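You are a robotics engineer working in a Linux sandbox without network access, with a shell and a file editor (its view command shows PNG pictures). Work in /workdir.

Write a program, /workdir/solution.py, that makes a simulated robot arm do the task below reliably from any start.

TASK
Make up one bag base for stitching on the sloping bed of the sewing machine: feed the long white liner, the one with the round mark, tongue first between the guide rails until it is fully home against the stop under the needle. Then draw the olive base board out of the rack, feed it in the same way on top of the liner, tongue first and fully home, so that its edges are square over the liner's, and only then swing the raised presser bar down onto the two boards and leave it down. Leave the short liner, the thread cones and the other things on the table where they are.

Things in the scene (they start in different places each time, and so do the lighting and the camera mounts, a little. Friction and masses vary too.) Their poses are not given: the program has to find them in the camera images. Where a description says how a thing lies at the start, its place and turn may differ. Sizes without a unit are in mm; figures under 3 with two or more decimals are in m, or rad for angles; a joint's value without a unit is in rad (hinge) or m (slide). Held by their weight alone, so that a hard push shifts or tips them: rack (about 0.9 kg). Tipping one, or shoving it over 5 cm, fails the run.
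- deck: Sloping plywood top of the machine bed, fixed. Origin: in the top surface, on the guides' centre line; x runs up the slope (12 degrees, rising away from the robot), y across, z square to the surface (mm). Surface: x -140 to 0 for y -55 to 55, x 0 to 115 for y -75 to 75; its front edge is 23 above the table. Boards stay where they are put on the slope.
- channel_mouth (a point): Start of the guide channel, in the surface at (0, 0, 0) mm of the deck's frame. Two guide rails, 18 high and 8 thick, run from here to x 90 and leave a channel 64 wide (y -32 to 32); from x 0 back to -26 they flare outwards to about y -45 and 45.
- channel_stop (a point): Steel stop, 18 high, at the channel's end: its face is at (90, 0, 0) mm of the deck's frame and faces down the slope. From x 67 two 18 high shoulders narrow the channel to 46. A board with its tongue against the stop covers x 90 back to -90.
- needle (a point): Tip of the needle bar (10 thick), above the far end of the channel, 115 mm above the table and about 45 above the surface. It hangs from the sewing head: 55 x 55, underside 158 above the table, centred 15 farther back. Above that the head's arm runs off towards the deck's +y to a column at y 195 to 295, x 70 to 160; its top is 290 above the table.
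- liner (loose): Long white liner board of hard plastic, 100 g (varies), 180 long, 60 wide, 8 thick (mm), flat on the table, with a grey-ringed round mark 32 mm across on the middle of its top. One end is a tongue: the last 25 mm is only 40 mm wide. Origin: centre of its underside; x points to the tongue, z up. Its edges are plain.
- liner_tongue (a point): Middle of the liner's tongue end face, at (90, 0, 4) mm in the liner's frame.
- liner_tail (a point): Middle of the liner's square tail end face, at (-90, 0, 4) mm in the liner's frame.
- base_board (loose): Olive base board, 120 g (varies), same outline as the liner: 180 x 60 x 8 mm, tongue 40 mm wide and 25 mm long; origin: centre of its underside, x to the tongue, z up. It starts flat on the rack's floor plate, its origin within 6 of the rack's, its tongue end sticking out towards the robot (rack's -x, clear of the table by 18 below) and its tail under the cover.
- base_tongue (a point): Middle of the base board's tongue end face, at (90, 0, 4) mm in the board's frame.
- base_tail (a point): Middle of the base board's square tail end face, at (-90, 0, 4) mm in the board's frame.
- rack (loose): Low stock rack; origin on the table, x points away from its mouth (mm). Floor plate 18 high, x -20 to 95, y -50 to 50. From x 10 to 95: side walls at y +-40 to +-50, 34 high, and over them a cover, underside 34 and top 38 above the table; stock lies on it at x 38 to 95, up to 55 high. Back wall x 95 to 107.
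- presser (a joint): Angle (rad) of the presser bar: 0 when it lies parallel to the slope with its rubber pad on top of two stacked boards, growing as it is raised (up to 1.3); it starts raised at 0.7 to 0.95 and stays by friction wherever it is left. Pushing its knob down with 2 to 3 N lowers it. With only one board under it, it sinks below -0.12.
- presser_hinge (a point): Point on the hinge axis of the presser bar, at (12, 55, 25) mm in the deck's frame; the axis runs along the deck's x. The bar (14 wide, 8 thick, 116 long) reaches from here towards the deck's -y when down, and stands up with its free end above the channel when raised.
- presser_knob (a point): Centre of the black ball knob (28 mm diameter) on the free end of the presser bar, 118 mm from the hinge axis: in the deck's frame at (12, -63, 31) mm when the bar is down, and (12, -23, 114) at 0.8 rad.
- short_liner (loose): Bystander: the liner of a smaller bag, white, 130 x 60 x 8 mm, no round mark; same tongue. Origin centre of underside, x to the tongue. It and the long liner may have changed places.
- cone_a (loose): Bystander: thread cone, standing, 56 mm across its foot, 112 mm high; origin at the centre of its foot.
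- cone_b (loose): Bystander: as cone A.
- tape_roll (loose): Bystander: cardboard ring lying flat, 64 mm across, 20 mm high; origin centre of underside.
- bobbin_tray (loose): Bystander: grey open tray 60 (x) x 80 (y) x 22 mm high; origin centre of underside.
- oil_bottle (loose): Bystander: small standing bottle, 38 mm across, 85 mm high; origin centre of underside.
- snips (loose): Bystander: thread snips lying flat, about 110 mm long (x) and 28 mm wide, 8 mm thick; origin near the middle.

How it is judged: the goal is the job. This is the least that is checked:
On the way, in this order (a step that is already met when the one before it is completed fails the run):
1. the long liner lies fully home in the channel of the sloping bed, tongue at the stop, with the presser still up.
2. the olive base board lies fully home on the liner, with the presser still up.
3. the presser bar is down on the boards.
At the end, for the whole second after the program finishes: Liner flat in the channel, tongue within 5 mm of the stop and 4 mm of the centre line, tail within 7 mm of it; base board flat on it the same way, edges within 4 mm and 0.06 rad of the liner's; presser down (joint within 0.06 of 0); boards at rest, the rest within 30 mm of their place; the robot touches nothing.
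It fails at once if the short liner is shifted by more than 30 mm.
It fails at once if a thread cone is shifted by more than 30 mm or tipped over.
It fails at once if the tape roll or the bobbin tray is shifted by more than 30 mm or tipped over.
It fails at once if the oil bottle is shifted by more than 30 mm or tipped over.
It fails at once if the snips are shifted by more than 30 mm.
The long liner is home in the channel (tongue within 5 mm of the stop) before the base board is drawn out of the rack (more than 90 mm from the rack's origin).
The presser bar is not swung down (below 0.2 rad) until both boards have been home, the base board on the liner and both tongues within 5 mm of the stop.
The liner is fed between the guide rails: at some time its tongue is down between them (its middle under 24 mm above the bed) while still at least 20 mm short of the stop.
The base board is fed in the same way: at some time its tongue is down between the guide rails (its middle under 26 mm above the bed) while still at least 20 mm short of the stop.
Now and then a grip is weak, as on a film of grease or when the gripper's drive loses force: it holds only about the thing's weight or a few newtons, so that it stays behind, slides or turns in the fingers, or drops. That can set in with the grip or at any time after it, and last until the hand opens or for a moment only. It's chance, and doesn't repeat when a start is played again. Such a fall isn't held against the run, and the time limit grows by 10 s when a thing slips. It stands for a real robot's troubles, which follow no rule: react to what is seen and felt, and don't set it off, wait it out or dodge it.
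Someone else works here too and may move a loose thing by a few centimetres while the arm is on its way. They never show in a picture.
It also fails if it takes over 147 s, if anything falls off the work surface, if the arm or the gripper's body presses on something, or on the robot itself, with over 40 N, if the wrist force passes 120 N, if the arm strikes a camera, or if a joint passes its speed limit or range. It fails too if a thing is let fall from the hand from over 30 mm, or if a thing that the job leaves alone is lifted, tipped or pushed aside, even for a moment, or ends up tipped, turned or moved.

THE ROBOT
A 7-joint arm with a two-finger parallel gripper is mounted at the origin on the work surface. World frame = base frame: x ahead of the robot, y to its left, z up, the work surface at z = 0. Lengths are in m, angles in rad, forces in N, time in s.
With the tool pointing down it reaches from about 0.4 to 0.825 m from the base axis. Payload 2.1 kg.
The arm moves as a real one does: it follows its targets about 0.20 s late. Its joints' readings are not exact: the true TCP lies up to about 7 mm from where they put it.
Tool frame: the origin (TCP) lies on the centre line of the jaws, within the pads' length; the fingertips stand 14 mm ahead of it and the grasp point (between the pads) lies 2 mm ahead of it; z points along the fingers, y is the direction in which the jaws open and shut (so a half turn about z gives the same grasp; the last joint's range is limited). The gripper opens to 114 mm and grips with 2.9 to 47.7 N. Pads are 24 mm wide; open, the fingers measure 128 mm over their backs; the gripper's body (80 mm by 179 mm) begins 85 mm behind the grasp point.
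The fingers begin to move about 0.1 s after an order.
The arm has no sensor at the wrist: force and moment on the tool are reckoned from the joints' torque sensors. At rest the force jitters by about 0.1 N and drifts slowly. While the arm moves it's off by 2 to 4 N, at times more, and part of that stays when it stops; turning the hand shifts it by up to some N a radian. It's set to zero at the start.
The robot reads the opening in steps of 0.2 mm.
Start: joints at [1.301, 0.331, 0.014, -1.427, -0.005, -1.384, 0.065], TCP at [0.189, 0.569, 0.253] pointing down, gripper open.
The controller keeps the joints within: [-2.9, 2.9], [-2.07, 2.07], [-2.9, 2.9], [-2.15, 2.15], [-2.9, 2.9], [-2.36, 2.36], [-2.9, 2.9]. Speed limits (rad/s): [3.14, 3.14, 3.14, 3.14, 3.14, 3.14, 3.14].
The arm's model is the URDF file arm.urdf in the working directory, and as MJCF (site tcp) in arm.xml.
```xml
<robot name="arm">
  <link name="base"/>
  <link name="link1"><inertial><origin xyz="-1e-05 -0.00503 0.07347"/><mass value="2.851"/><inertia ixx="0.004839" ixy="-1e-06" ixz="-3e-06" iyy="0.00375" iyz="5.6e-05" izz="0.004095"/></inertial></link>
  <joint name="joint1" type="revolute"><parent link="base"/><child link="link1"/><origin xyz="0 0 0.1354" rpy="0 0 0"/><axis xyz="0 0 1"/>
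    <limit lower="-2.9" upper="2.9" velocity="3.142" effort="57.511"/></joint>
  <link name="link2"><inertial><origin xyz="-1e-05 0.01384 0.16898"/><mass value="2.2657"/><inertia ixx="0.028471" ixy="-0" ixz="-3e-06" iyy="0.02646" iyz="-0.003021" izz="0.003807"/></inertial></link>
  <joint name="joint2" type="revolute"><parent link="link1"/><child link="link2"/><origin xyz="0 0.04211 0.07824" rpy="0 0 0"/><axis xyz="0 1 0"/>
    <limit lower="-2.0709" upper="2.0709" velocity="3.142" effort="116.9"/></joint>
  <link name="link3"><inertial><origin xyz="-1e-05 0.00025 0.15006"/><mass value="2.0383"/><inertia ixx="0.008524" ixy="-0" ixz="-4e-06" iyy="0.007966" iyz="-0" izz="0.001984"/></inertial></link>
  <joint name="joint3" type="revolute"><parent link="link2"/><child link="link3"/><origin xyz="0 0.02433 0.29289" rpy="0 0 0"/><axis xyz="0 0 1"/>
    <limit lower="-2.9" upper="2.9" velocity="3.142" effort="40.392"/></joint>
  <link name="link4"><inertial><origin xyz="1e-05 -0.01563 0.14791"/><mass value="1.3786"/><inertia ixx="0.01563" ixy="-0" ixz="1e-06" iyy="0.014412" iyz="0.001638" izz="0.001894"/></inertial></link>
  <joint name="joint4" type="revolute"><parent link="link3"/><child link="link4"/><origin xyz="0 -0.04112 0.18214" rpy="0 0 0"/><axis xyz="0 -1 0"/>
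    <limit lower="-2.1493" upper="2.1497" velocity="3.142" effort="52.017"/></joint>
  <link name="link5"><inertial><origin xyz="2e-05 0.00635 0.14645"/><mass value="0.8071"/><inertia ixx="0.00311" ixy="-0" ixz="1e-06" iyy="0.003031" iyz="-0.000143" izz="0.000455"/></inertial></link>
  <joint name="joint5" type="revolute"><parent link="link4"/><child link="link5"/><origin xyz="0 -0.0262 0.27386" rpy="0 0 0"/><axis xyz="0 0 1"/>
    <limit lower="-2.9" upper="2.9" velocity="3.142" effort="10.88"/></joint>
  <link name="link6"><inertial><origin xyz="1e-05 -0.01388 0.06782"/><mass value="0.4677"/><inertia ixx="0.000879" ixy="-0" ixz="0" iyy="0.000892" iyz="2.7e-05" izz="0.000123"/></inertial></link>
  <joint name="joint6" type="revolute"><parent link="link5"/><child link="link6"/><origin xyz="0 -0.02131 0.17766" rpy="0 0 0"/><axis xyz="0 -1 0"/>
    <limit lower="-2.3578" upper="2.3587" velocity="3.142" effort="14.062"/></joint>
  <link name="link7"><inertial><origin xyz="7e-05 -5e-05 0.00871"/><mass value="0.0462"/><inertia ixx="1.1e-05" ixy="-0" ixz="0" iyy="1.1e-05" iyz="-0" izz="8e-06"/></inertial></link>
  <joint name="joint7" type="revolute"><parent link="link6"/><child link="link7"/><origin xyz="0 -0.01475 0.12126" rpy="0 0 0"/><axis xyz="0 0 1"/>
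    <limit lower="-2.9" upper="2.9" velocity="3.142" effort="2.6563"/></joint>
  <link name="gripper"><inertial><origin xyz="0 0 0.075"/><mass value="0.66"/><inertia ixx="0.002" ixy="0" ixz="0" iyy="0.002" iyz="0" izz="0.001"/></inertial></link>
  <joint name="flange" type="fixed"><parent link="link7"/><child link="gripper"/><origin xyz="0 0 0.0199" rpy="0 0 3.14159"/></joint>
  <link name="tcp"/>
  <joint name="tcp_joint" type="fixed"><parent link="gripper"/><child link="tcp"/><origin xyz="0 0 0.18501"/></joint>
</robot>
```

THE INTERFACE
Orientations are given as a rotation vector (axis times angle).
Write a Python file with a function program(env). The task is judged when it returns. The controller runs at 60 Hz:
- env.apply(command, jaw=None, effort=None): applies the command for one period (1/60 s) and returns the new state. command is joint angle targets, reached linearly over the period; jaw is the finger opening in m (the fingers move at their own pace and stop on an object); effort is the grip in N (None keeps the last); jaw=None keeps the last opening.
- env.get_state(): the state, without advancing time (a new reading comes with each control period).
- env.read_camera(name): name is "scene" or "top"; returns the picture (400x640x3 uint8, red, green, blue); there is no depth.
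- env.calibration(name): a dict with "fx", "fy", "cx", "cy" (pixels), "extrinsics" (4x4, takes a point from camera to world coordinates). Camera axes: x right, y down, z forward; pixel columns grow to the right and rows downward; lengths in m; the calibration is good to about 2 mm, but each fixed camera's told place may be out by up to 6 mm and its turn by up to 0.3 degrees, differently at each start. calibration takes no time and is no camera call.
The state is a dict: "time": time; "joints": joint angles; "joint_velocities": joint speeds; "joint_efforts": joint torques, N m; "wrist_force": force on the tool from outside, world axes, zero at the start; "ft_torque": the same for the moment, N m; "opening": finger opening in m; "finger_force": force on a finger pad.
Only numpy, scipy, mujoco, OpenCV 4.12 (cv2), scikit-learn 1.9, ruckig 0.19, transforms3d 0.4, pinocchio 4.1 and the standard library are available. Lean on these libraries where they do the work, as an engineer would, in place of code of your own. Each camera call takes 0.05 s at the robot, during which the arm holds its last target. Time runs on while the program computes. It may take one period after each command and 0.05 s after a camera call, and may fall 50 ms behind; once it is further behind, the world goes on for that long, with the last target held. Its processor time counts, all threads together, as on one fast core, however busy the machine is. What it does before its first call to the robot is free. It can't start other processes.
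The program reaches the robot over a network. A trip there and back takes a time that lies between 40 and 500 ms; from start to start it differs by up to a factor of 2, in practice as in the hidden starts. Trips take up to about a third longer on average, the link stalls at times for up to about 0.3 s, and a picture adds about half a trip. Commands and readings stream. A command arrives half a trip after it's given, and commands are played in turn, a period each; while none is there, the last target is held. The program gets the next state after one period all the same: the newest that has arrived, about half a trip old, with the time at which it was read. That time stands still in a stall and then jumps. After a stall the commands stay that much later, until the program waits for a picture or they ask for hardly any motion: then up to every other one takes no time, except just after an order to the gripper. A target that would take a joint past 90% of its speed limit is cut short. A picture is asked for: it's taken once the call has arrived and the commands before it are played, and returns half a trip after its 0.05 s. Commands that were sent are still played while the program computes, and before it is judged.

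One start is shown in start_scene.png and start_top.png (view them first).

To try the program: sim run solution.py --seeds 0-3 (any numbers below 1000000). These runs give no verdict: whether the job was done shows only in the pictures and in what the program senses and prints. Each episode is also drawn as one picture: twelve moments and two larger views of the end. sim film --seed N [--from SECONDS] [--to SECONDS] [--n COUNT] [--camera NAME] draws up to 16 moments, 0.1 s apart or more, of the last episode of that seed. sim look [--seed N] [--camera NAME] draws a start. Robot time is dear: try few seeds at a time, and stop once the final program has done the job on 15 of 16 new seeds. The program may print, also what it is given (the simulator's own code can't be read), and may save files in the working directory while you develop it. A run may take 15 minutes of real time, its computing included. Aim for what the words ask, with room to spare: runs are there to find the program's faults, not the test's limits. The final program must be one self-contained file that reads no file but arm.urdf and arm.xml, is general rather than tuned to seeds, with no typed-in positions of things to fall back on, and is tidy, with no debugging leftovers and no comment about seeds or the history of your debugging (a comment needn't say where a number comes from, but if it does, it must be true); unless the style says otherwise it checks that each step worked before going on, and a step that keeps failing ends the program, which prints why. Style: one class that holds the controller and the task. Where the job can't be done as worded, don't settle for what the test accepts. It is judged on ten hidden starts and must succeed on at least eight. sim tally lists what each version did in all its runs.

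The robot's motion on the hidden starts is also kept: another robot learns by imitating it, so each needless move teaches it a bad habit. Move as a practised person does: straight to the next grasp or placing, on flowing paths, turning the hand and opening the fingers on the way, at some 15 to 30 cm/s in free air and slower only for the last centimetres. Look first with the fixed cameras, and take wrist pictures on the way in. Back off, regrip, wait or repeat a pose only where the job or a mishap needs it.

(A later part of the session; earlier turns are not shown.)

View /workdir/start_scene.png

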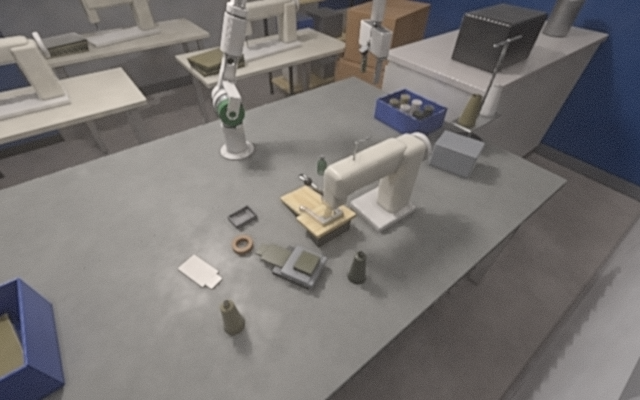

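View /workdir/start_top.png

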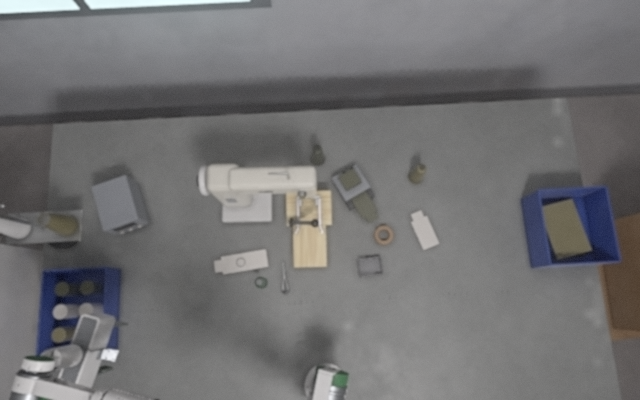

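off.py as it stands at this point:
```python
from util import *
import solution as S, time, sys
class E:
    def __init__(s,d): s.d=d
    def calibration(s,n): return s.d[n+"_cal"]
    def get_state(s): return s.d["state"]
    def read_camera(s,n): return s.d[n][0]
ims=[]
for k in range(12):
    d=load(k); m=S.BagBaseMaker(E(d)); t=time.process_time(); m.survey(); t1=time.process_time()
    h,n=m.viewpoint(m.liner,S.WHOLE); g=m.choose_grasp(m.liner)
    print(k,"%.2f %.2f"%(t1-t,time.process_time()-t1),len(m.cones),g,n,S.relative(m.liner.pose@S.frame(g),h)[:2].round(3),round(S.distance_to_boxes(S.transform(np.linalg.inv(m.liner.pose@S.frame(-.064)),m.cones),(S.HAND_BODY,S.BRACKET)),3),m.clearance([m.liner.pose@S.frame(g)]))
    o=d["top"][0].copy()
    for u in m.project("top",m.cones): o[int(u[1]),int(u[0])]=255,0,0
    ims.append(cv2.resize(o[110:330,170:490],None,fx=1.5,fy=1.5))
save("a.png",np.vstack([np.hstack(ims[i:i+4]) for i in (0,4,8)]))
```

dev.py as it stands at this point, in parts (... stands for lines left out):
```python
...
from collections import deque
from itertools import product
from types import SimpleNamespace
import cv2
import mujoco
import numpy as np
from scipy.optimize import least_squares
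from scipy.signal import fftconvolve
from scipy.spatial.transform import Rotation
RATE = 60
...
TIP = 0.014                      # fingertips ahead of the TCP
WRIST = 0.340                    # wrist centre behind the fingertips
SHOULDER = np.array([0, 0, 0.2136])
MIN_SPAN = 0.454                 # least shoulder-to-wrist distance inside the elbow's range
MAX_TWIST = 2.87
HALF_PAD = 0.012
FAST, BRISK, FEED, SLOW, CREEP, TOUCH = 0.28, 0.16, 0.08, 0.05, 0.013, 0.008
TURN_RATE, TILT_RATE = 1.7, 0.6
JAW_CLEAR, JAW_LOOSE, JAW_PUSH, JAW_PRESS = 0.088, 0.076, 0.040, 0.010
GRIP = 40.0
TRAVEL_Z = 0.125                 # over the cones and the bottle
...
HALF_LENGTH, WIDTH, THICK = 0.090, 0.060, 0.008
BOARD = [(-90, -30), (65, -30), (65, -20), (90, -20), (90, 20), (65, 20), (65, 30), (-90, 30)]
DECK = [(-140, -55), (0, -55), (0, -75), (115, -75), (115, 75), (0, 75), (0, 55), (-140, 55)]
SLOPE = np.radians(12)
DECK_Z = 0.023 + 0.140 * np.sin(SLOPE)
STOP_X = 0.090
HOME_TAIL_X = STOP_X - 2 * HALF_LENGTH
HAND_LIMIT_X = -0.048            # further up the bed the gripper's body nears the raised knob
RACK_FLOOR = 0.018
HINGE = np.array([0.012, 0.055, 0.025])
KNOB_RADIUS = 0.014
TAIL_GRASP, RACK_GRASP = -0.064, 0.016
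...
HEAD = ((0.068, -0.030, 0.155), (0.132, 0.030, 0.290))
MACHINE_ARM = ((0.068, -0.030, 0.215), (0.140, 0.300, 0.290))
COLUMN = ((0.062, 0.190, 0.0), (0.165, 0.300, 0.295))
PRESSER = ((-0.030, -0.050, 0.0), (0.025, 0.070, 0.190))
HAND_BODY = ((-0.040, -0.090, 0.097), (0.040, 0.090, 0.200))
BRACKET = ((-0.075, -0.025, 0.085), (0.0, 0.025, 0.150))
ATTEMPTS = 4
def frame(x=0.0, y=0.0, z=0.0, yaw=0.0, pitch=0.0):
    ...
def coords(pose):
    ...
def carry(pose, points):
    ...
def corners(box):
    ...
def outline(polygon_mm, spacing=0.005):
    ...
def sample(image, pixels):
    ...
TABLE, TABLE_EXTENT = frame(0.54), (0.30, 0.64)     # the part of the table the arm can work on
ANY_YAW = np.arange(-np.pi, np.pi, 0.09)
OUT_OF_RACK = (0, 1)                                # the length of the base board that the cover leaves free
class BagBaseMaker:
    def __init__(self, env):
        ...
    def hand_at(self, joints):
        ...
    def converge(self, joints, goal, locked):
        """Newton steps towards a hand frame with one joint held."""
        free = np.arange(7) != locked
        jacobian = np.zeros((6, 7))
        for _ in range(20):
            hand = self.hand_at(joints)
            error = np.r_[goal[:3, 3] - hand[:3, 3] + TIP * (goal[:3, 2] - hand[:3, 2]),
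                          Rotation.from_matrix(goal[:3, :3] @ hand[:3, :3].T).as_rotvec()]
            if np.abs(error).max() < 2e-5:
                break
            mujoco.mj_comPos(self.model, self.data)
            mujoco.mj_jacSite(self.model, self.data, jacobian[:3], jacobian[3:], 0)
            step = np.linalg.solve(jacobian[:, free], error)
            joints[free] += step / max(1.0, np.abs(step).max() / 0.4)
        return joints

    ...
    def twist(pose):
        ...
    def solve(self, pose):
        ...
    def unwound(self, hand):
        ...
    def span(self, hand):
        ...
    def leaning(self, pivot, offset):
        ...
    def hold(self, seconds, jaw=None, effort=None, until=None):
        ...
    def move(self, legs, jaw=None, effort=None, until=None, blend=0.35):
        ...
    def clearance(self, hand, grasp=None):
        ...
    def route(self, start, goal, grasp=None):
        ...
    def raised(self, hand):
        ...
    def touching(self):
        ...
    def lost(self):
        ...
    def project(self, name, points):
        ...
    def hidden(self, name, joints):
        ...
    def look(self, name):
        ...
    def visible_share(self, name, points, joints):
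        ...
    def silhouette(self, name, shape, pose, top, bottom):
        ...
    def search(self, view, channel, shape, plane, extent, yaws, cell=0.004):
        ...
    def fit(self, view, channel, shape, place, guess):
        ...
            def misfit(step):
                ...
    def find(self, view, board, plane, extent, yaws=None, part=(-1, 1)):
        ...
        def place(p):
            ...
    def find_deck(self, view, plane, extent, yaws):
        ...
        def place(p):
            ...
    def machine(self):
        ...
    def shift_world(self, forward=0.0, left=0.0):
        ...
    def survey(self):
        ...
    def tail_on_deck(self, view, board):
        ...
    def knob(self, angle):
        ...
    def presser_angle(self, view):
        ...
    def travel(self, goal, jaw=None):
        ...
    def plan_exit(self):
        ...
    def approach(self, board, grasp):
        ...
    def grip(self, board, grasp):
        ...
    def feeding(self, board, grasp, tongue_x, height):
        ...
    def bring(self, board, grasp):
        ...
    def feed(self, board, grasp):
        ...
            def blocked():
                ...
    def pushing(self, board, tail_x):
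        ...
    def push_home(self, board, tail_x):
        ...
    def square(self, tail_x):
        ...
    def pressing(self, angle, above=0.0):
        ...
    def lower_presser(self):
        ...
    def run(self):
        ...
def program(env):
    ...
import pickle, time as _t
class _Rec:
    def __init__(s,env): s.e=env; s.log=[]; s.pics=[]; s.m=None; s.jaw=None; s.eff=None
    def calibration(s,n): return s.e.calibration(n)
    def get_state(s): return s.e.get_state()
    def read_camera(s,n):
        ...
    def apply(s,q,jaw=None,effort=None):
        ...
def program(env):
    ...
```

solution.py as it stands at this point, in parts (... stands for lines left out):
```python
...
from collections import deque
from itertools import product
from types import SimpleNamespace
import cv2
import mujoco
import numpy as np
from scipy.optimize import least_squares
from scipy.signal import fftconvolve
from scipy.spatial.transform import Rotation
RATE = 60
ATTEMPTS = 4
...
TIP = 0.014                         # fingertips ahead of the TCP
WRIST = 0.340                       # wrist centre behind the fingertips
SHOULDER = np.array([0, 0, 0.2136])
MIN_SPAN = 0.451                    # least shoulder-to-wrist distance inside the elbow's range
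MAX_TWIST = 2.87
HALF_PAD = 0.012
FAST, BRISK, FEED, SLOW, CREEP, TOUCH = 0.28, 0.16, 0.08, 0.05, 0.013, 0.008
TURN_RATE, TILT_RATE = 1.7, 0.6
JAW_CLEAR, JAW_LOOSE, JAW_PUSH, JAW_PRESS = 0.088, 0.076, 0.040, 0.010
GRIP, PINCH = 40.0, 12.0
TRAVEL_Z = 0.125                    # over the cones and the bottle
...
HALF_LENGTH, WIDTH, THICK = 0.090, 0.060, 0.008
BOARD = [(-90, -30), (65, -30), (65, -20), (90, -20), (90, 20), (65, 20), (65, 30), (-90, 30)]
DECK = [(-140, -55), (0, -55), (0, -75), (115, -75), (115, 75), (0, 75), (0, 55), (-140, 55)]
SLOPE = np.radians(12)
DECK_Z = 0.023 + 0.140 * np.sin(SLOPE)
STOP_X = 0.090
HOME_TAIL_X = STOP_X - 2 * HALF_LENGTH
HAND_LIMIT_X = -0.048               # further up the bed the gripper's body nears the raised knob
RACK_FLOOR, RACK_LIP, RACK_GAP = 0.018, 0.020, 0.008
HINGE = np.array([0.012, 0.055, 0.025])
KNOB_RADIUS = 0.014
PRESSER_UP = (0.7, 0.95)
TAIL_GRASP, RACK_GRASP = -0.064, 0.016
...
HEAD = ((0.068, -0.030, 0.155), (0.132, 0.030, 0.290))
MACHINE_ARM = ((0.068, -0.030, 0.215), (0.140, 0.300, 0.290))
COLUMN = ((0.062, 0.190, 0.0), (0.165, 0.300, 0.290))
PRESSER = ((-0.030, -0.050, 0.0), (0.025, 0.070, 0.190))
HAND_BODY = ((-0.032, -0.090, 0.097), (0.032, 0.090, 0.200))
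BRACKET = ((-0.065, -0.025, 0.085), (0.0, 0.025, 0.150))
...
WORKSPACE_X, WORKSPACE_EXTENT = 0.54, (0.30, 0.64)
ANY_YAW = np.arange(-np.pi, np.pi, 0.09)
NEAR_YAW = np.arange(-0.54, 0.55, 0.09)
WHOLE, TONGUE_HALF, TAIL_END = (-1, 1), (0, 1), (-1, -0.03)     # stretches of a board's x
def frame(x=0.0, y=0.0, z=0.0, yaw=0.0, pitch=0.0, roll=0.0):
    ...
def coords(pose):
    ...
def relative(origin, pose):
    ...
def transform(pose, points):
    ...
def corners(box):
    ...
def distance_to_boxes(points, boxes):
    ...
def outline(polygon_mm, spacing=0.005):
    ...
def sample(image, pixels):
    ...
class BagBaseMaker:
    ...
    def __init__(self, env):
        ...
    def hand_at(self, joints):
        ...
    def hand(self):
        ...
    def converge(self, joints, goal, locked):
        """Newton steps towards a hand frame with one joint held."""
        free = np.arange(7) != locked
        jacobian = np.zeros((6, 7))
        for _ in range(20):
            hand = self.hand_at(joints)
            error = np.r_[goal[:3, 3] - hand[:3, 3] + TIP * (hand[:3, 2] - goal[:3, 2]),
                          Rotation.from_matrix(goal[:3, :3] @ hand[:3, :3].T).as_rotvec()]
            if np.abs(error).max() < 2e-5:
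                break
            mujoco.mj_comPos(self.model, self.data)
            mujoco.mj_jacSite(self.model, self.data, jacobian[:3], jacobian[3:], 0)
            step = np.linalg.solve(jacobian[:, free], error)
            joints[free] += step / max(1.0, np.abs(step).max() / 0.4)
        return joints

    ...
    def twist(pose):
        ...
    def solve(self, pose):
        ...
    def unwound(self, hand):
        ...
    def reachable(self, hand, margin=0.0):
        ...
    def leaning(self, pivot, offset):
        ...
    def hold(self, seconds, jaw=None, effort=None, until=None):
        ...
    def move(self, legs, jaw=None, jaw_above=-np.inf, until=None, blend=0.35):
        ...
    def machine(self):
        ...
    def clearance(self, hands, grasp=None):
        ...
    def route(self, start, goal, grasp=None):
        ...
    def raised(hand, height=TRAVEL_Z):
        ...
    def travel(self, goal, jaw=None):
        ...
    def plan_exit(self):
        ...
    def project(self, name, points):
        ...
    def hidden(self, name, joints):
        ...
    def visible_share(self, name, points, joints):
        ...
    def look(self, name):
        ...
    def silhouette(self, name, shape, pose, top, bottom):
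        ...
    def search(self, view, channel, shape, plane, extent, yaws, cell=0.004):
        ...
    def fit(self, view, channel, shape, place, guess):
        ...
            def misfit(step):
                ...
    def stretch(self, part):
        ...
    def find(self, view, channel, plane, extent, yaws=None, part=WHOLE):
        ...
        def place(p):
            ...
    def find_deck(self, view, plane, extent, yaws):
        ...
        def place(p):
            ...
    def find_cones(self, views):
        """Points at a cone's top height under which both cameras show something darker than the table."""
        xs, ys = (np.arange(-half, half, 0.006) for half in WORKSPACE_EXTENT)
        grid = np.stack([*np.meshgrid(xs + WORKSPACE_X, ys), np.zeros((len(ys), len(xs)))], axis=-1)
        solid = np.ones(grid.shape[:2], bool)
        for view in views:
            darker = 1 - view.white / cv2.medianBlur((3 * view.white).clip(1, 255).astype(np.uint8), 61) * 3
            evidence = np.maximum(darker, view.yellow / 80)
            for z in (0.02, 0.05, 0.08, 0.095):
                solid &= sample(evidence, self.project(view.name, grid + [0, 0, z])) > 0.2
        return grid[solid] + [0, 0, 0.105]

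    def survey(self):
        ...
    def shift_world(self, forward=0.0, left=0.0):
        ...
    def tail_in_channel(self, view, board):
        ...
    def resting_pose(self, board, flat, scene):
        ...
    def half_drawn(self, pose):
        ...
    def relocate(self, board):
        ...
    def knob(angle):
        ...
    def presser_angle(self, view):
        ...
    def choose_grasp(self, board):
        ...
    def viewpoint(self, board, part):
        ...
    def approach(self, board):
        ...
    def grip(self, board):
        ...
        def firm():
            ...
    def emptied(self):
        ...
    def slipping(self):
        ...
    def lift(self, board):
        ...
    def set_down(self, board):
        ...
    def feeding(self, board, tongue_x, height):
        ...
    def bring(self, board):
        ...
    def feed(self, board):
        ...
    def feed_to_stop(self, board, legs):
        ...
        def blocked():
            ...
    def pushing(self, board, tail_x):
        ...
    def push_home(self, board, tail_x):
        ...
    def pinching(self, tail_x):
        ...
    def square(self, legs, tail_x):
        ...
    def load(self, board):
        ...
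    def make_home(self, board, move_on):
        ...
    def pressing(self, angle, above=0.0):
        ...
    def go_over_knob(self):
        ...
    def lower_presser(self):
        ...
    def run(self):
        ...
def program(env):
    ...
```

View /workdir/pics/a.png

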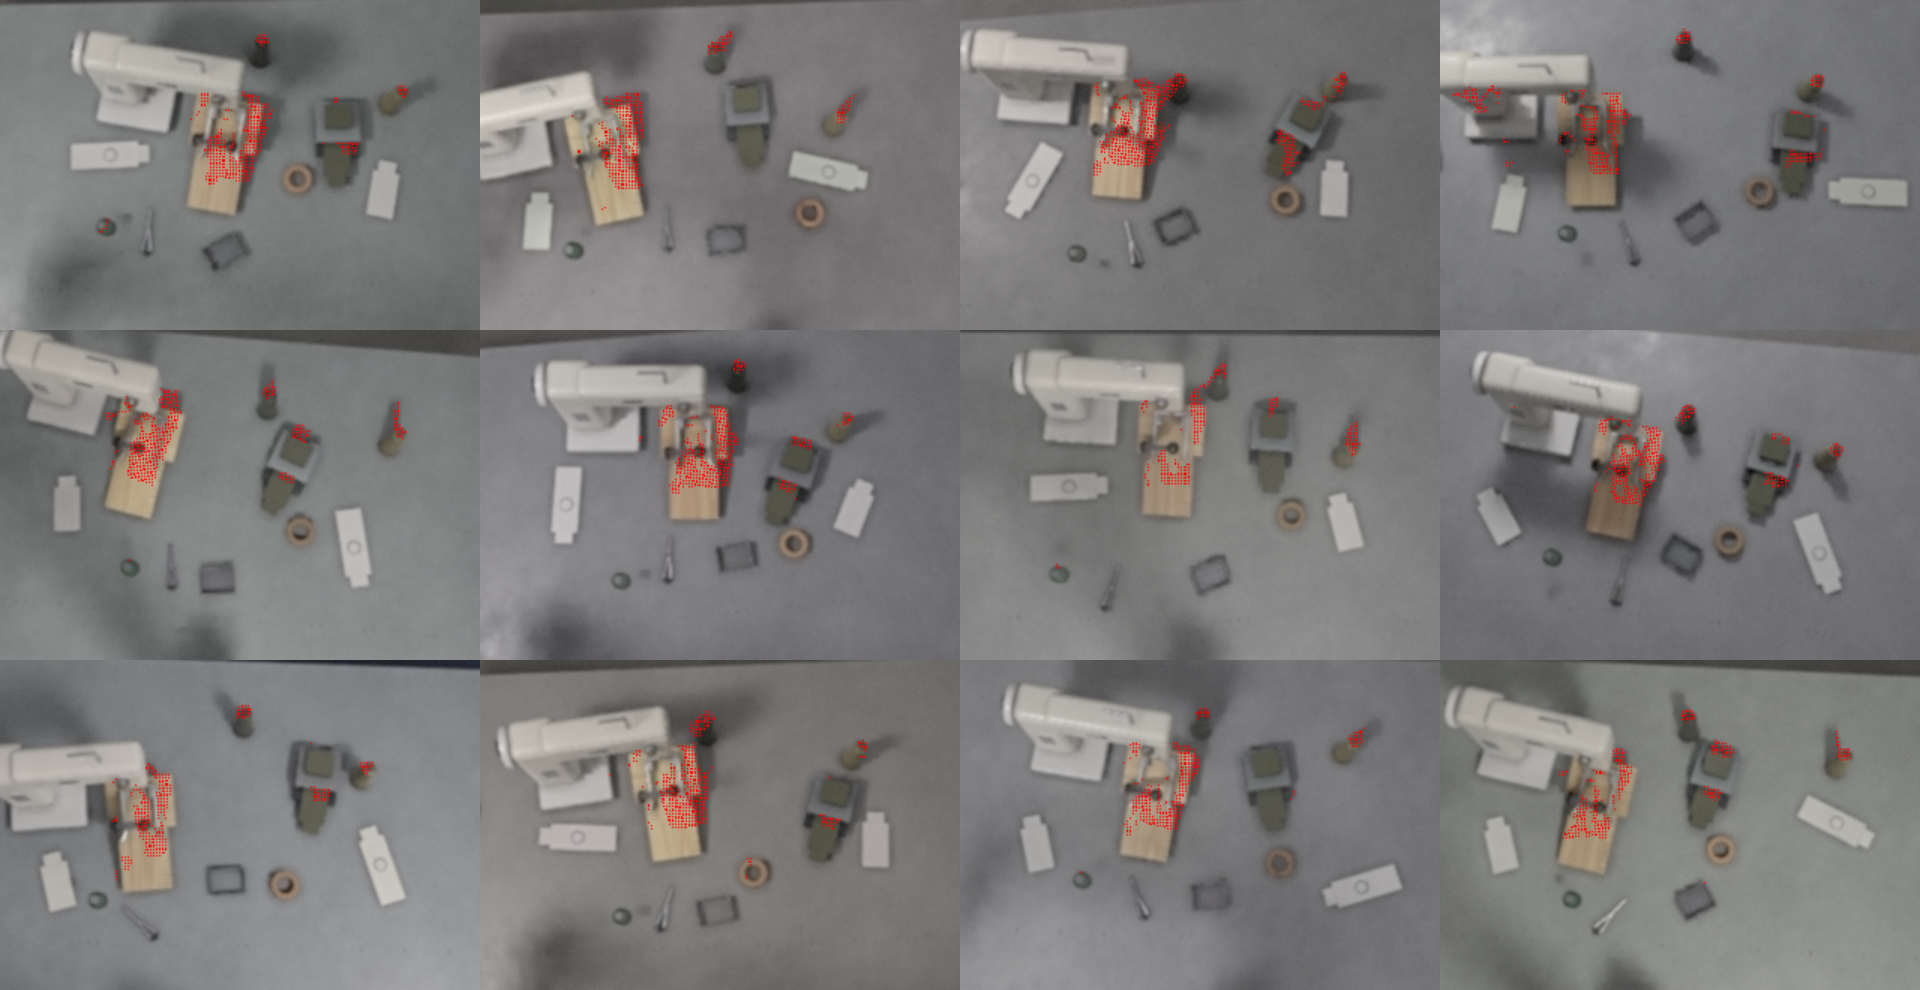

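```bash
cd /workdir; python3 - <<'E'
s=open("solution.py").read()
s=s.replace("TIP * (hand[:3, 2] - goal[:3, 2])","TIP * (goal[:3, 2] - hand[:3, 2])")
s=s.replace('''        solid = np.ones(grid.shape[:2], bool)
''','''        by_machine, by_rack = (transform(np.linalg.inv(pose), grid) for pose in (self.machine, self.rack))
        solid = (by_machine[..., 0] < -0.15) | (np.abs(by_machine[..., 1] - 0.12) > 0.23)
        solid &= (np.abs(by_rack[..., :2]) > [0.14, 0.065]).any(axis=-1)
''')
s=s.replace("1 - view.white / cv2.medianBlur((3 * view.white).clip(1, 255).astype(np.uint8), 61) * 3","1 - view.grey / cv2.medianBlur(view.grey.clip(1, 255).astype(np.uint8), 61)")
open("solution.py","w").write(s)
E
python3 off.py; ./mkdev.sh; sim run dev.py --seeds 1-4
```

```text
0 0.30 0.01 138 -0.064 top [0. 0.] 0.085 [np.float64(0.030318380986993833)]
1 0.19 0.00 79 -0.064 scene [-0.  0.] 0.02 [np.float64(0.32792981479947414)]
2 0.25 0.04 98 -0.064 top [ 0.057 -0.057] 0.213 [np.float64(0.033012271392995986)]
3 0.26 0.00 89 -0.064 scene [-0.  0.] 0.212 [np.float64(0.6311479371283027)]
4 0.27 0.00 59 -0.064 scene [0. 0.] 0.13 [np.float64(0.3617152652412668)]
5 0.29 0.02 94 -0.064 top [ 0.028 -0.028] 0.178 [np.float64(0.03316690751614823)]
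6 0.29 0.01 44 -0.064 top [0. 0.] 0.101 [np.float64(0.05534798583427167)]
7 0.31 0.01 47 -0.064 scene [0. 0.] 0.082 [np.float64(0.30305491444250154)]
8 0.32 0.01 62 -0.064 scene [-0.  0.] 0.23 [np.float64(0.43594684396033756)]
9 0.31 0.05 141 -0.064 top [0.085 0.085] 0.224 [np.float64(0.030766993617796244)]
10 0.31 0.01 68 -0.064 scene [0. 0.] 0.215 [np.float64(0.4501881417789317)]
11 0.34 0.01 54 -0.064 scene [0. 0.] 0.02 [np.float64(0.39182110098425754)]
seed 1: ran (48.26 s, 0.28 s of it while the program computed)
  peaks (forces smoothed over 0.04 s; joint_speed as a share of its limit): {'wrist_N': 26.24, 'joint_speed': 0.49}
  printed:
     1.2 pic 1 top white [ -23.4 -284.8 -105.8] 1.00
     1.2 pic 1 top olive [  84.6 -102.6 -176.9] 1.00
     5.6 pic 2 scene white [-0.3  1.4  0.4] 1.00
     8.9 gripped table -64 z1.4
     12.8 pic 3 scene white [ 2.5 10.2 -0. ] 0.96
     16.6 stop at 88.4 left -0.1
     20.5 pic 4 scene olive [ 0.8 -0.8 -0.8] 0.92
     20.5 pic 4 scene white [20.6 -3.1 -0. ] 0.86
     20.5 tail -89.4
     22.5 gripped rack 16 z1.4
    Trying again: the base board slipped from the fingers.
     25.5 pic 5 scene olive [-0.6  0.2  1.3] 0.97
     27.5 gripped half drawn 16 z1.4
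     32.3 pic 6 scene olive [-4.5  2.6  0. ] 0.54
     38.8 push from -158 True 4.2
     42.4 pic 7 scene drab [22.5 -9.1 -0. ] 0.94
     42.4 tail -87.5
     46.7 presser -0.00
     46.7 pressed 11.3 N at [-0.3  2.1 -3.4]
    Both boards are home and the presser is down.
    runs/r2243217.pkl deck [561.6 219.3  10.5] qmax [214. 286.]
seed 2: ran (52.32 s, 0.22 s of it while the program computed)
  peaks (forces smoothed over 0.04 s; joint_speed as a share of its limit): {'wrist_N': 21.26, 'joint_speed': 0.55}; upsets: ['liner was moved 19 mm at 3.0 s']
  printed:
     0.9 pic 1 top white [ -1.4 361.  146.7] 1.00
     0.9 pic 1 top olive [  32.6 -252.3  145.1] 0.98
     3.7 pic 2 top white [-19.   -1.4  -0.1] 1.00
     7.3 gripped table -64 z1.7
     11.2 pic 3 scene white [21.8  9.5  0. ] 0.76
     15.5 stop at 93.7 left -4.4
     19.3 pic 4 scene olive [-2.1  0.6 -3.2] 0.98
     19.3 pic 4 scene white [-19.3  -0.4  -0. ] 0.83
     19.3 tail -129.3
    The liner is not home yet.
     26.8 push from -129 False -0.0
     30.4 pic 5 scene olive [ 0.3 -0.2  0.2] 1.00
     30.4 pic 5 scene white [17.3 -1.9 -0. ] 1.00
     30.4 tail -92.7
     32.4 gripped rack 16 z1.7
     37.1 pic 6 scene olive [-1.2 -2.9  0. ] 0.83
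     43.1 push from -155 True -1.6
     46.6 pic 7 scene drab [21.2 -5.  -0. ] 0.85
     46.6 tail -88.8
     50.8 presser -0.04
     50.8 pressed 10.3 N at [-0.3  3.7 -3.5]
    Both boards are home and the presser is down.
    runs/r2243296.pkl deck [613.  129.4  -9.3] qmax [215. 283.]
seed 3: ran (65.82 s, 0.22 s of it while the program computed)
  peaks (forces smoothed over 0.04 s; joint_speed as a share of its limit): {'wrist_N': 24.53, 'joint_speed': 0.45}; upsets: ['liner was moved 25 mm at 5.1 s']
  printed:
     1.2 pic 1 top white [ -68.5 -452.9   88.9] 1.00
     1.2 pic 1 top olive [  14.  -278.1  175.9] 0.98
     6.4 pic 2 scene white [22.1 12.2 -0.1] 1.00
     9.7 gripped table -64 z1.6
     14.5 pic 3 scene white [ 1.4  3.4 -0. ] 0.94
     29.3 stop at 64.8 left -7.0
     33.1 pic 4 scene olive [-0.4  0.1 -2. ] 0.95
     33.1 pic 4 scene white [-11.6  -4.4   0. ] 0.97
     33.1 tail -121.6
    The liner is not home yet.
     41.1 push from -122 True -1.3
     44.7 pic 5 scene olive [-0.  -0.6  1.3] 0.95
     44.7 pic 5 scene white [18.4 -1.   0. ] 0.97
     44.7 tail -91.6
     46.6 gripped rack 16 z1.6
     51.4 pic 6 scene olive [-5.7 -0.5  0. ] 0.67
     57.3 push from -157 True -2.8
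     60.9 pic 7 scene drab [21.4 -4.   0. ] 1.00
     60.9 tail -88.6
     64.2 presser 0.04
     64.2 pressed 3.1 N at [ 0.5  6.2 39.3]
    Both boards are home and the presser is down.
    runs/r2243548.pkl deck [559.7 184.4   2. ] qmax [214. 277.]
seed 4: ran (42.73 s, 0.18 s of it while the program computed)
  peaks (forces smoothed over 0.04 s; joint_speed as a share of its limit): {'wrist_N': 24.38, 'joint_speed': 0.56}
  printed:
     1.0 pic 1 top white [ -97.8 -292.9 -168.7] 1.00
     1.0 pic 1 top olive [  52.  -120.2  159.1] 0.95
     5.5 pic 2 scene white [-2.6  4.4  0.3] 0.96
     8.5 gripped table -64 z1.4
     13.0 pic 3 scene white [-11.2   7.8  -0. ] 0.87
     16.7 stop at 88.0 left -0.9
     20.6 pic 4 scene olive [-3.4  0.8  0.7] 0.93
     20.6 pic 4 scene white [19.9 -0.1  0. ] 0.97
     20.6 tail -90.1
     22.4 gripped rack 16 z1.4
     27.3 pic 5 scene olive [-20.6   0.7   0. ] 0.82
     33.4 push from -165 True -0.8
     36.9 pic 6 scene drab [21.5 -2.7  0. ] 1.00
     36.9 tail -88.5
     41.1 presser -0.04
     41.1 pressed 10.6 N at [-0.3  0.9 -2.8]
    Both boards are home and the presser is down.
    runs/r2243068.pkl deck [623.2 205.3  -9.6] qmax [211. 285.]
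seed 1 drawn, picture: /workdir/pics/film_22_1.png
seed 2 drawn, picture: /workdir/pics/film_22_2.png
seed 3 drawn, picture: /workdir/pics/film_22_3.png
seed 4 drawn, picture: /workdir/pics/film_22_4.png
4 run
```

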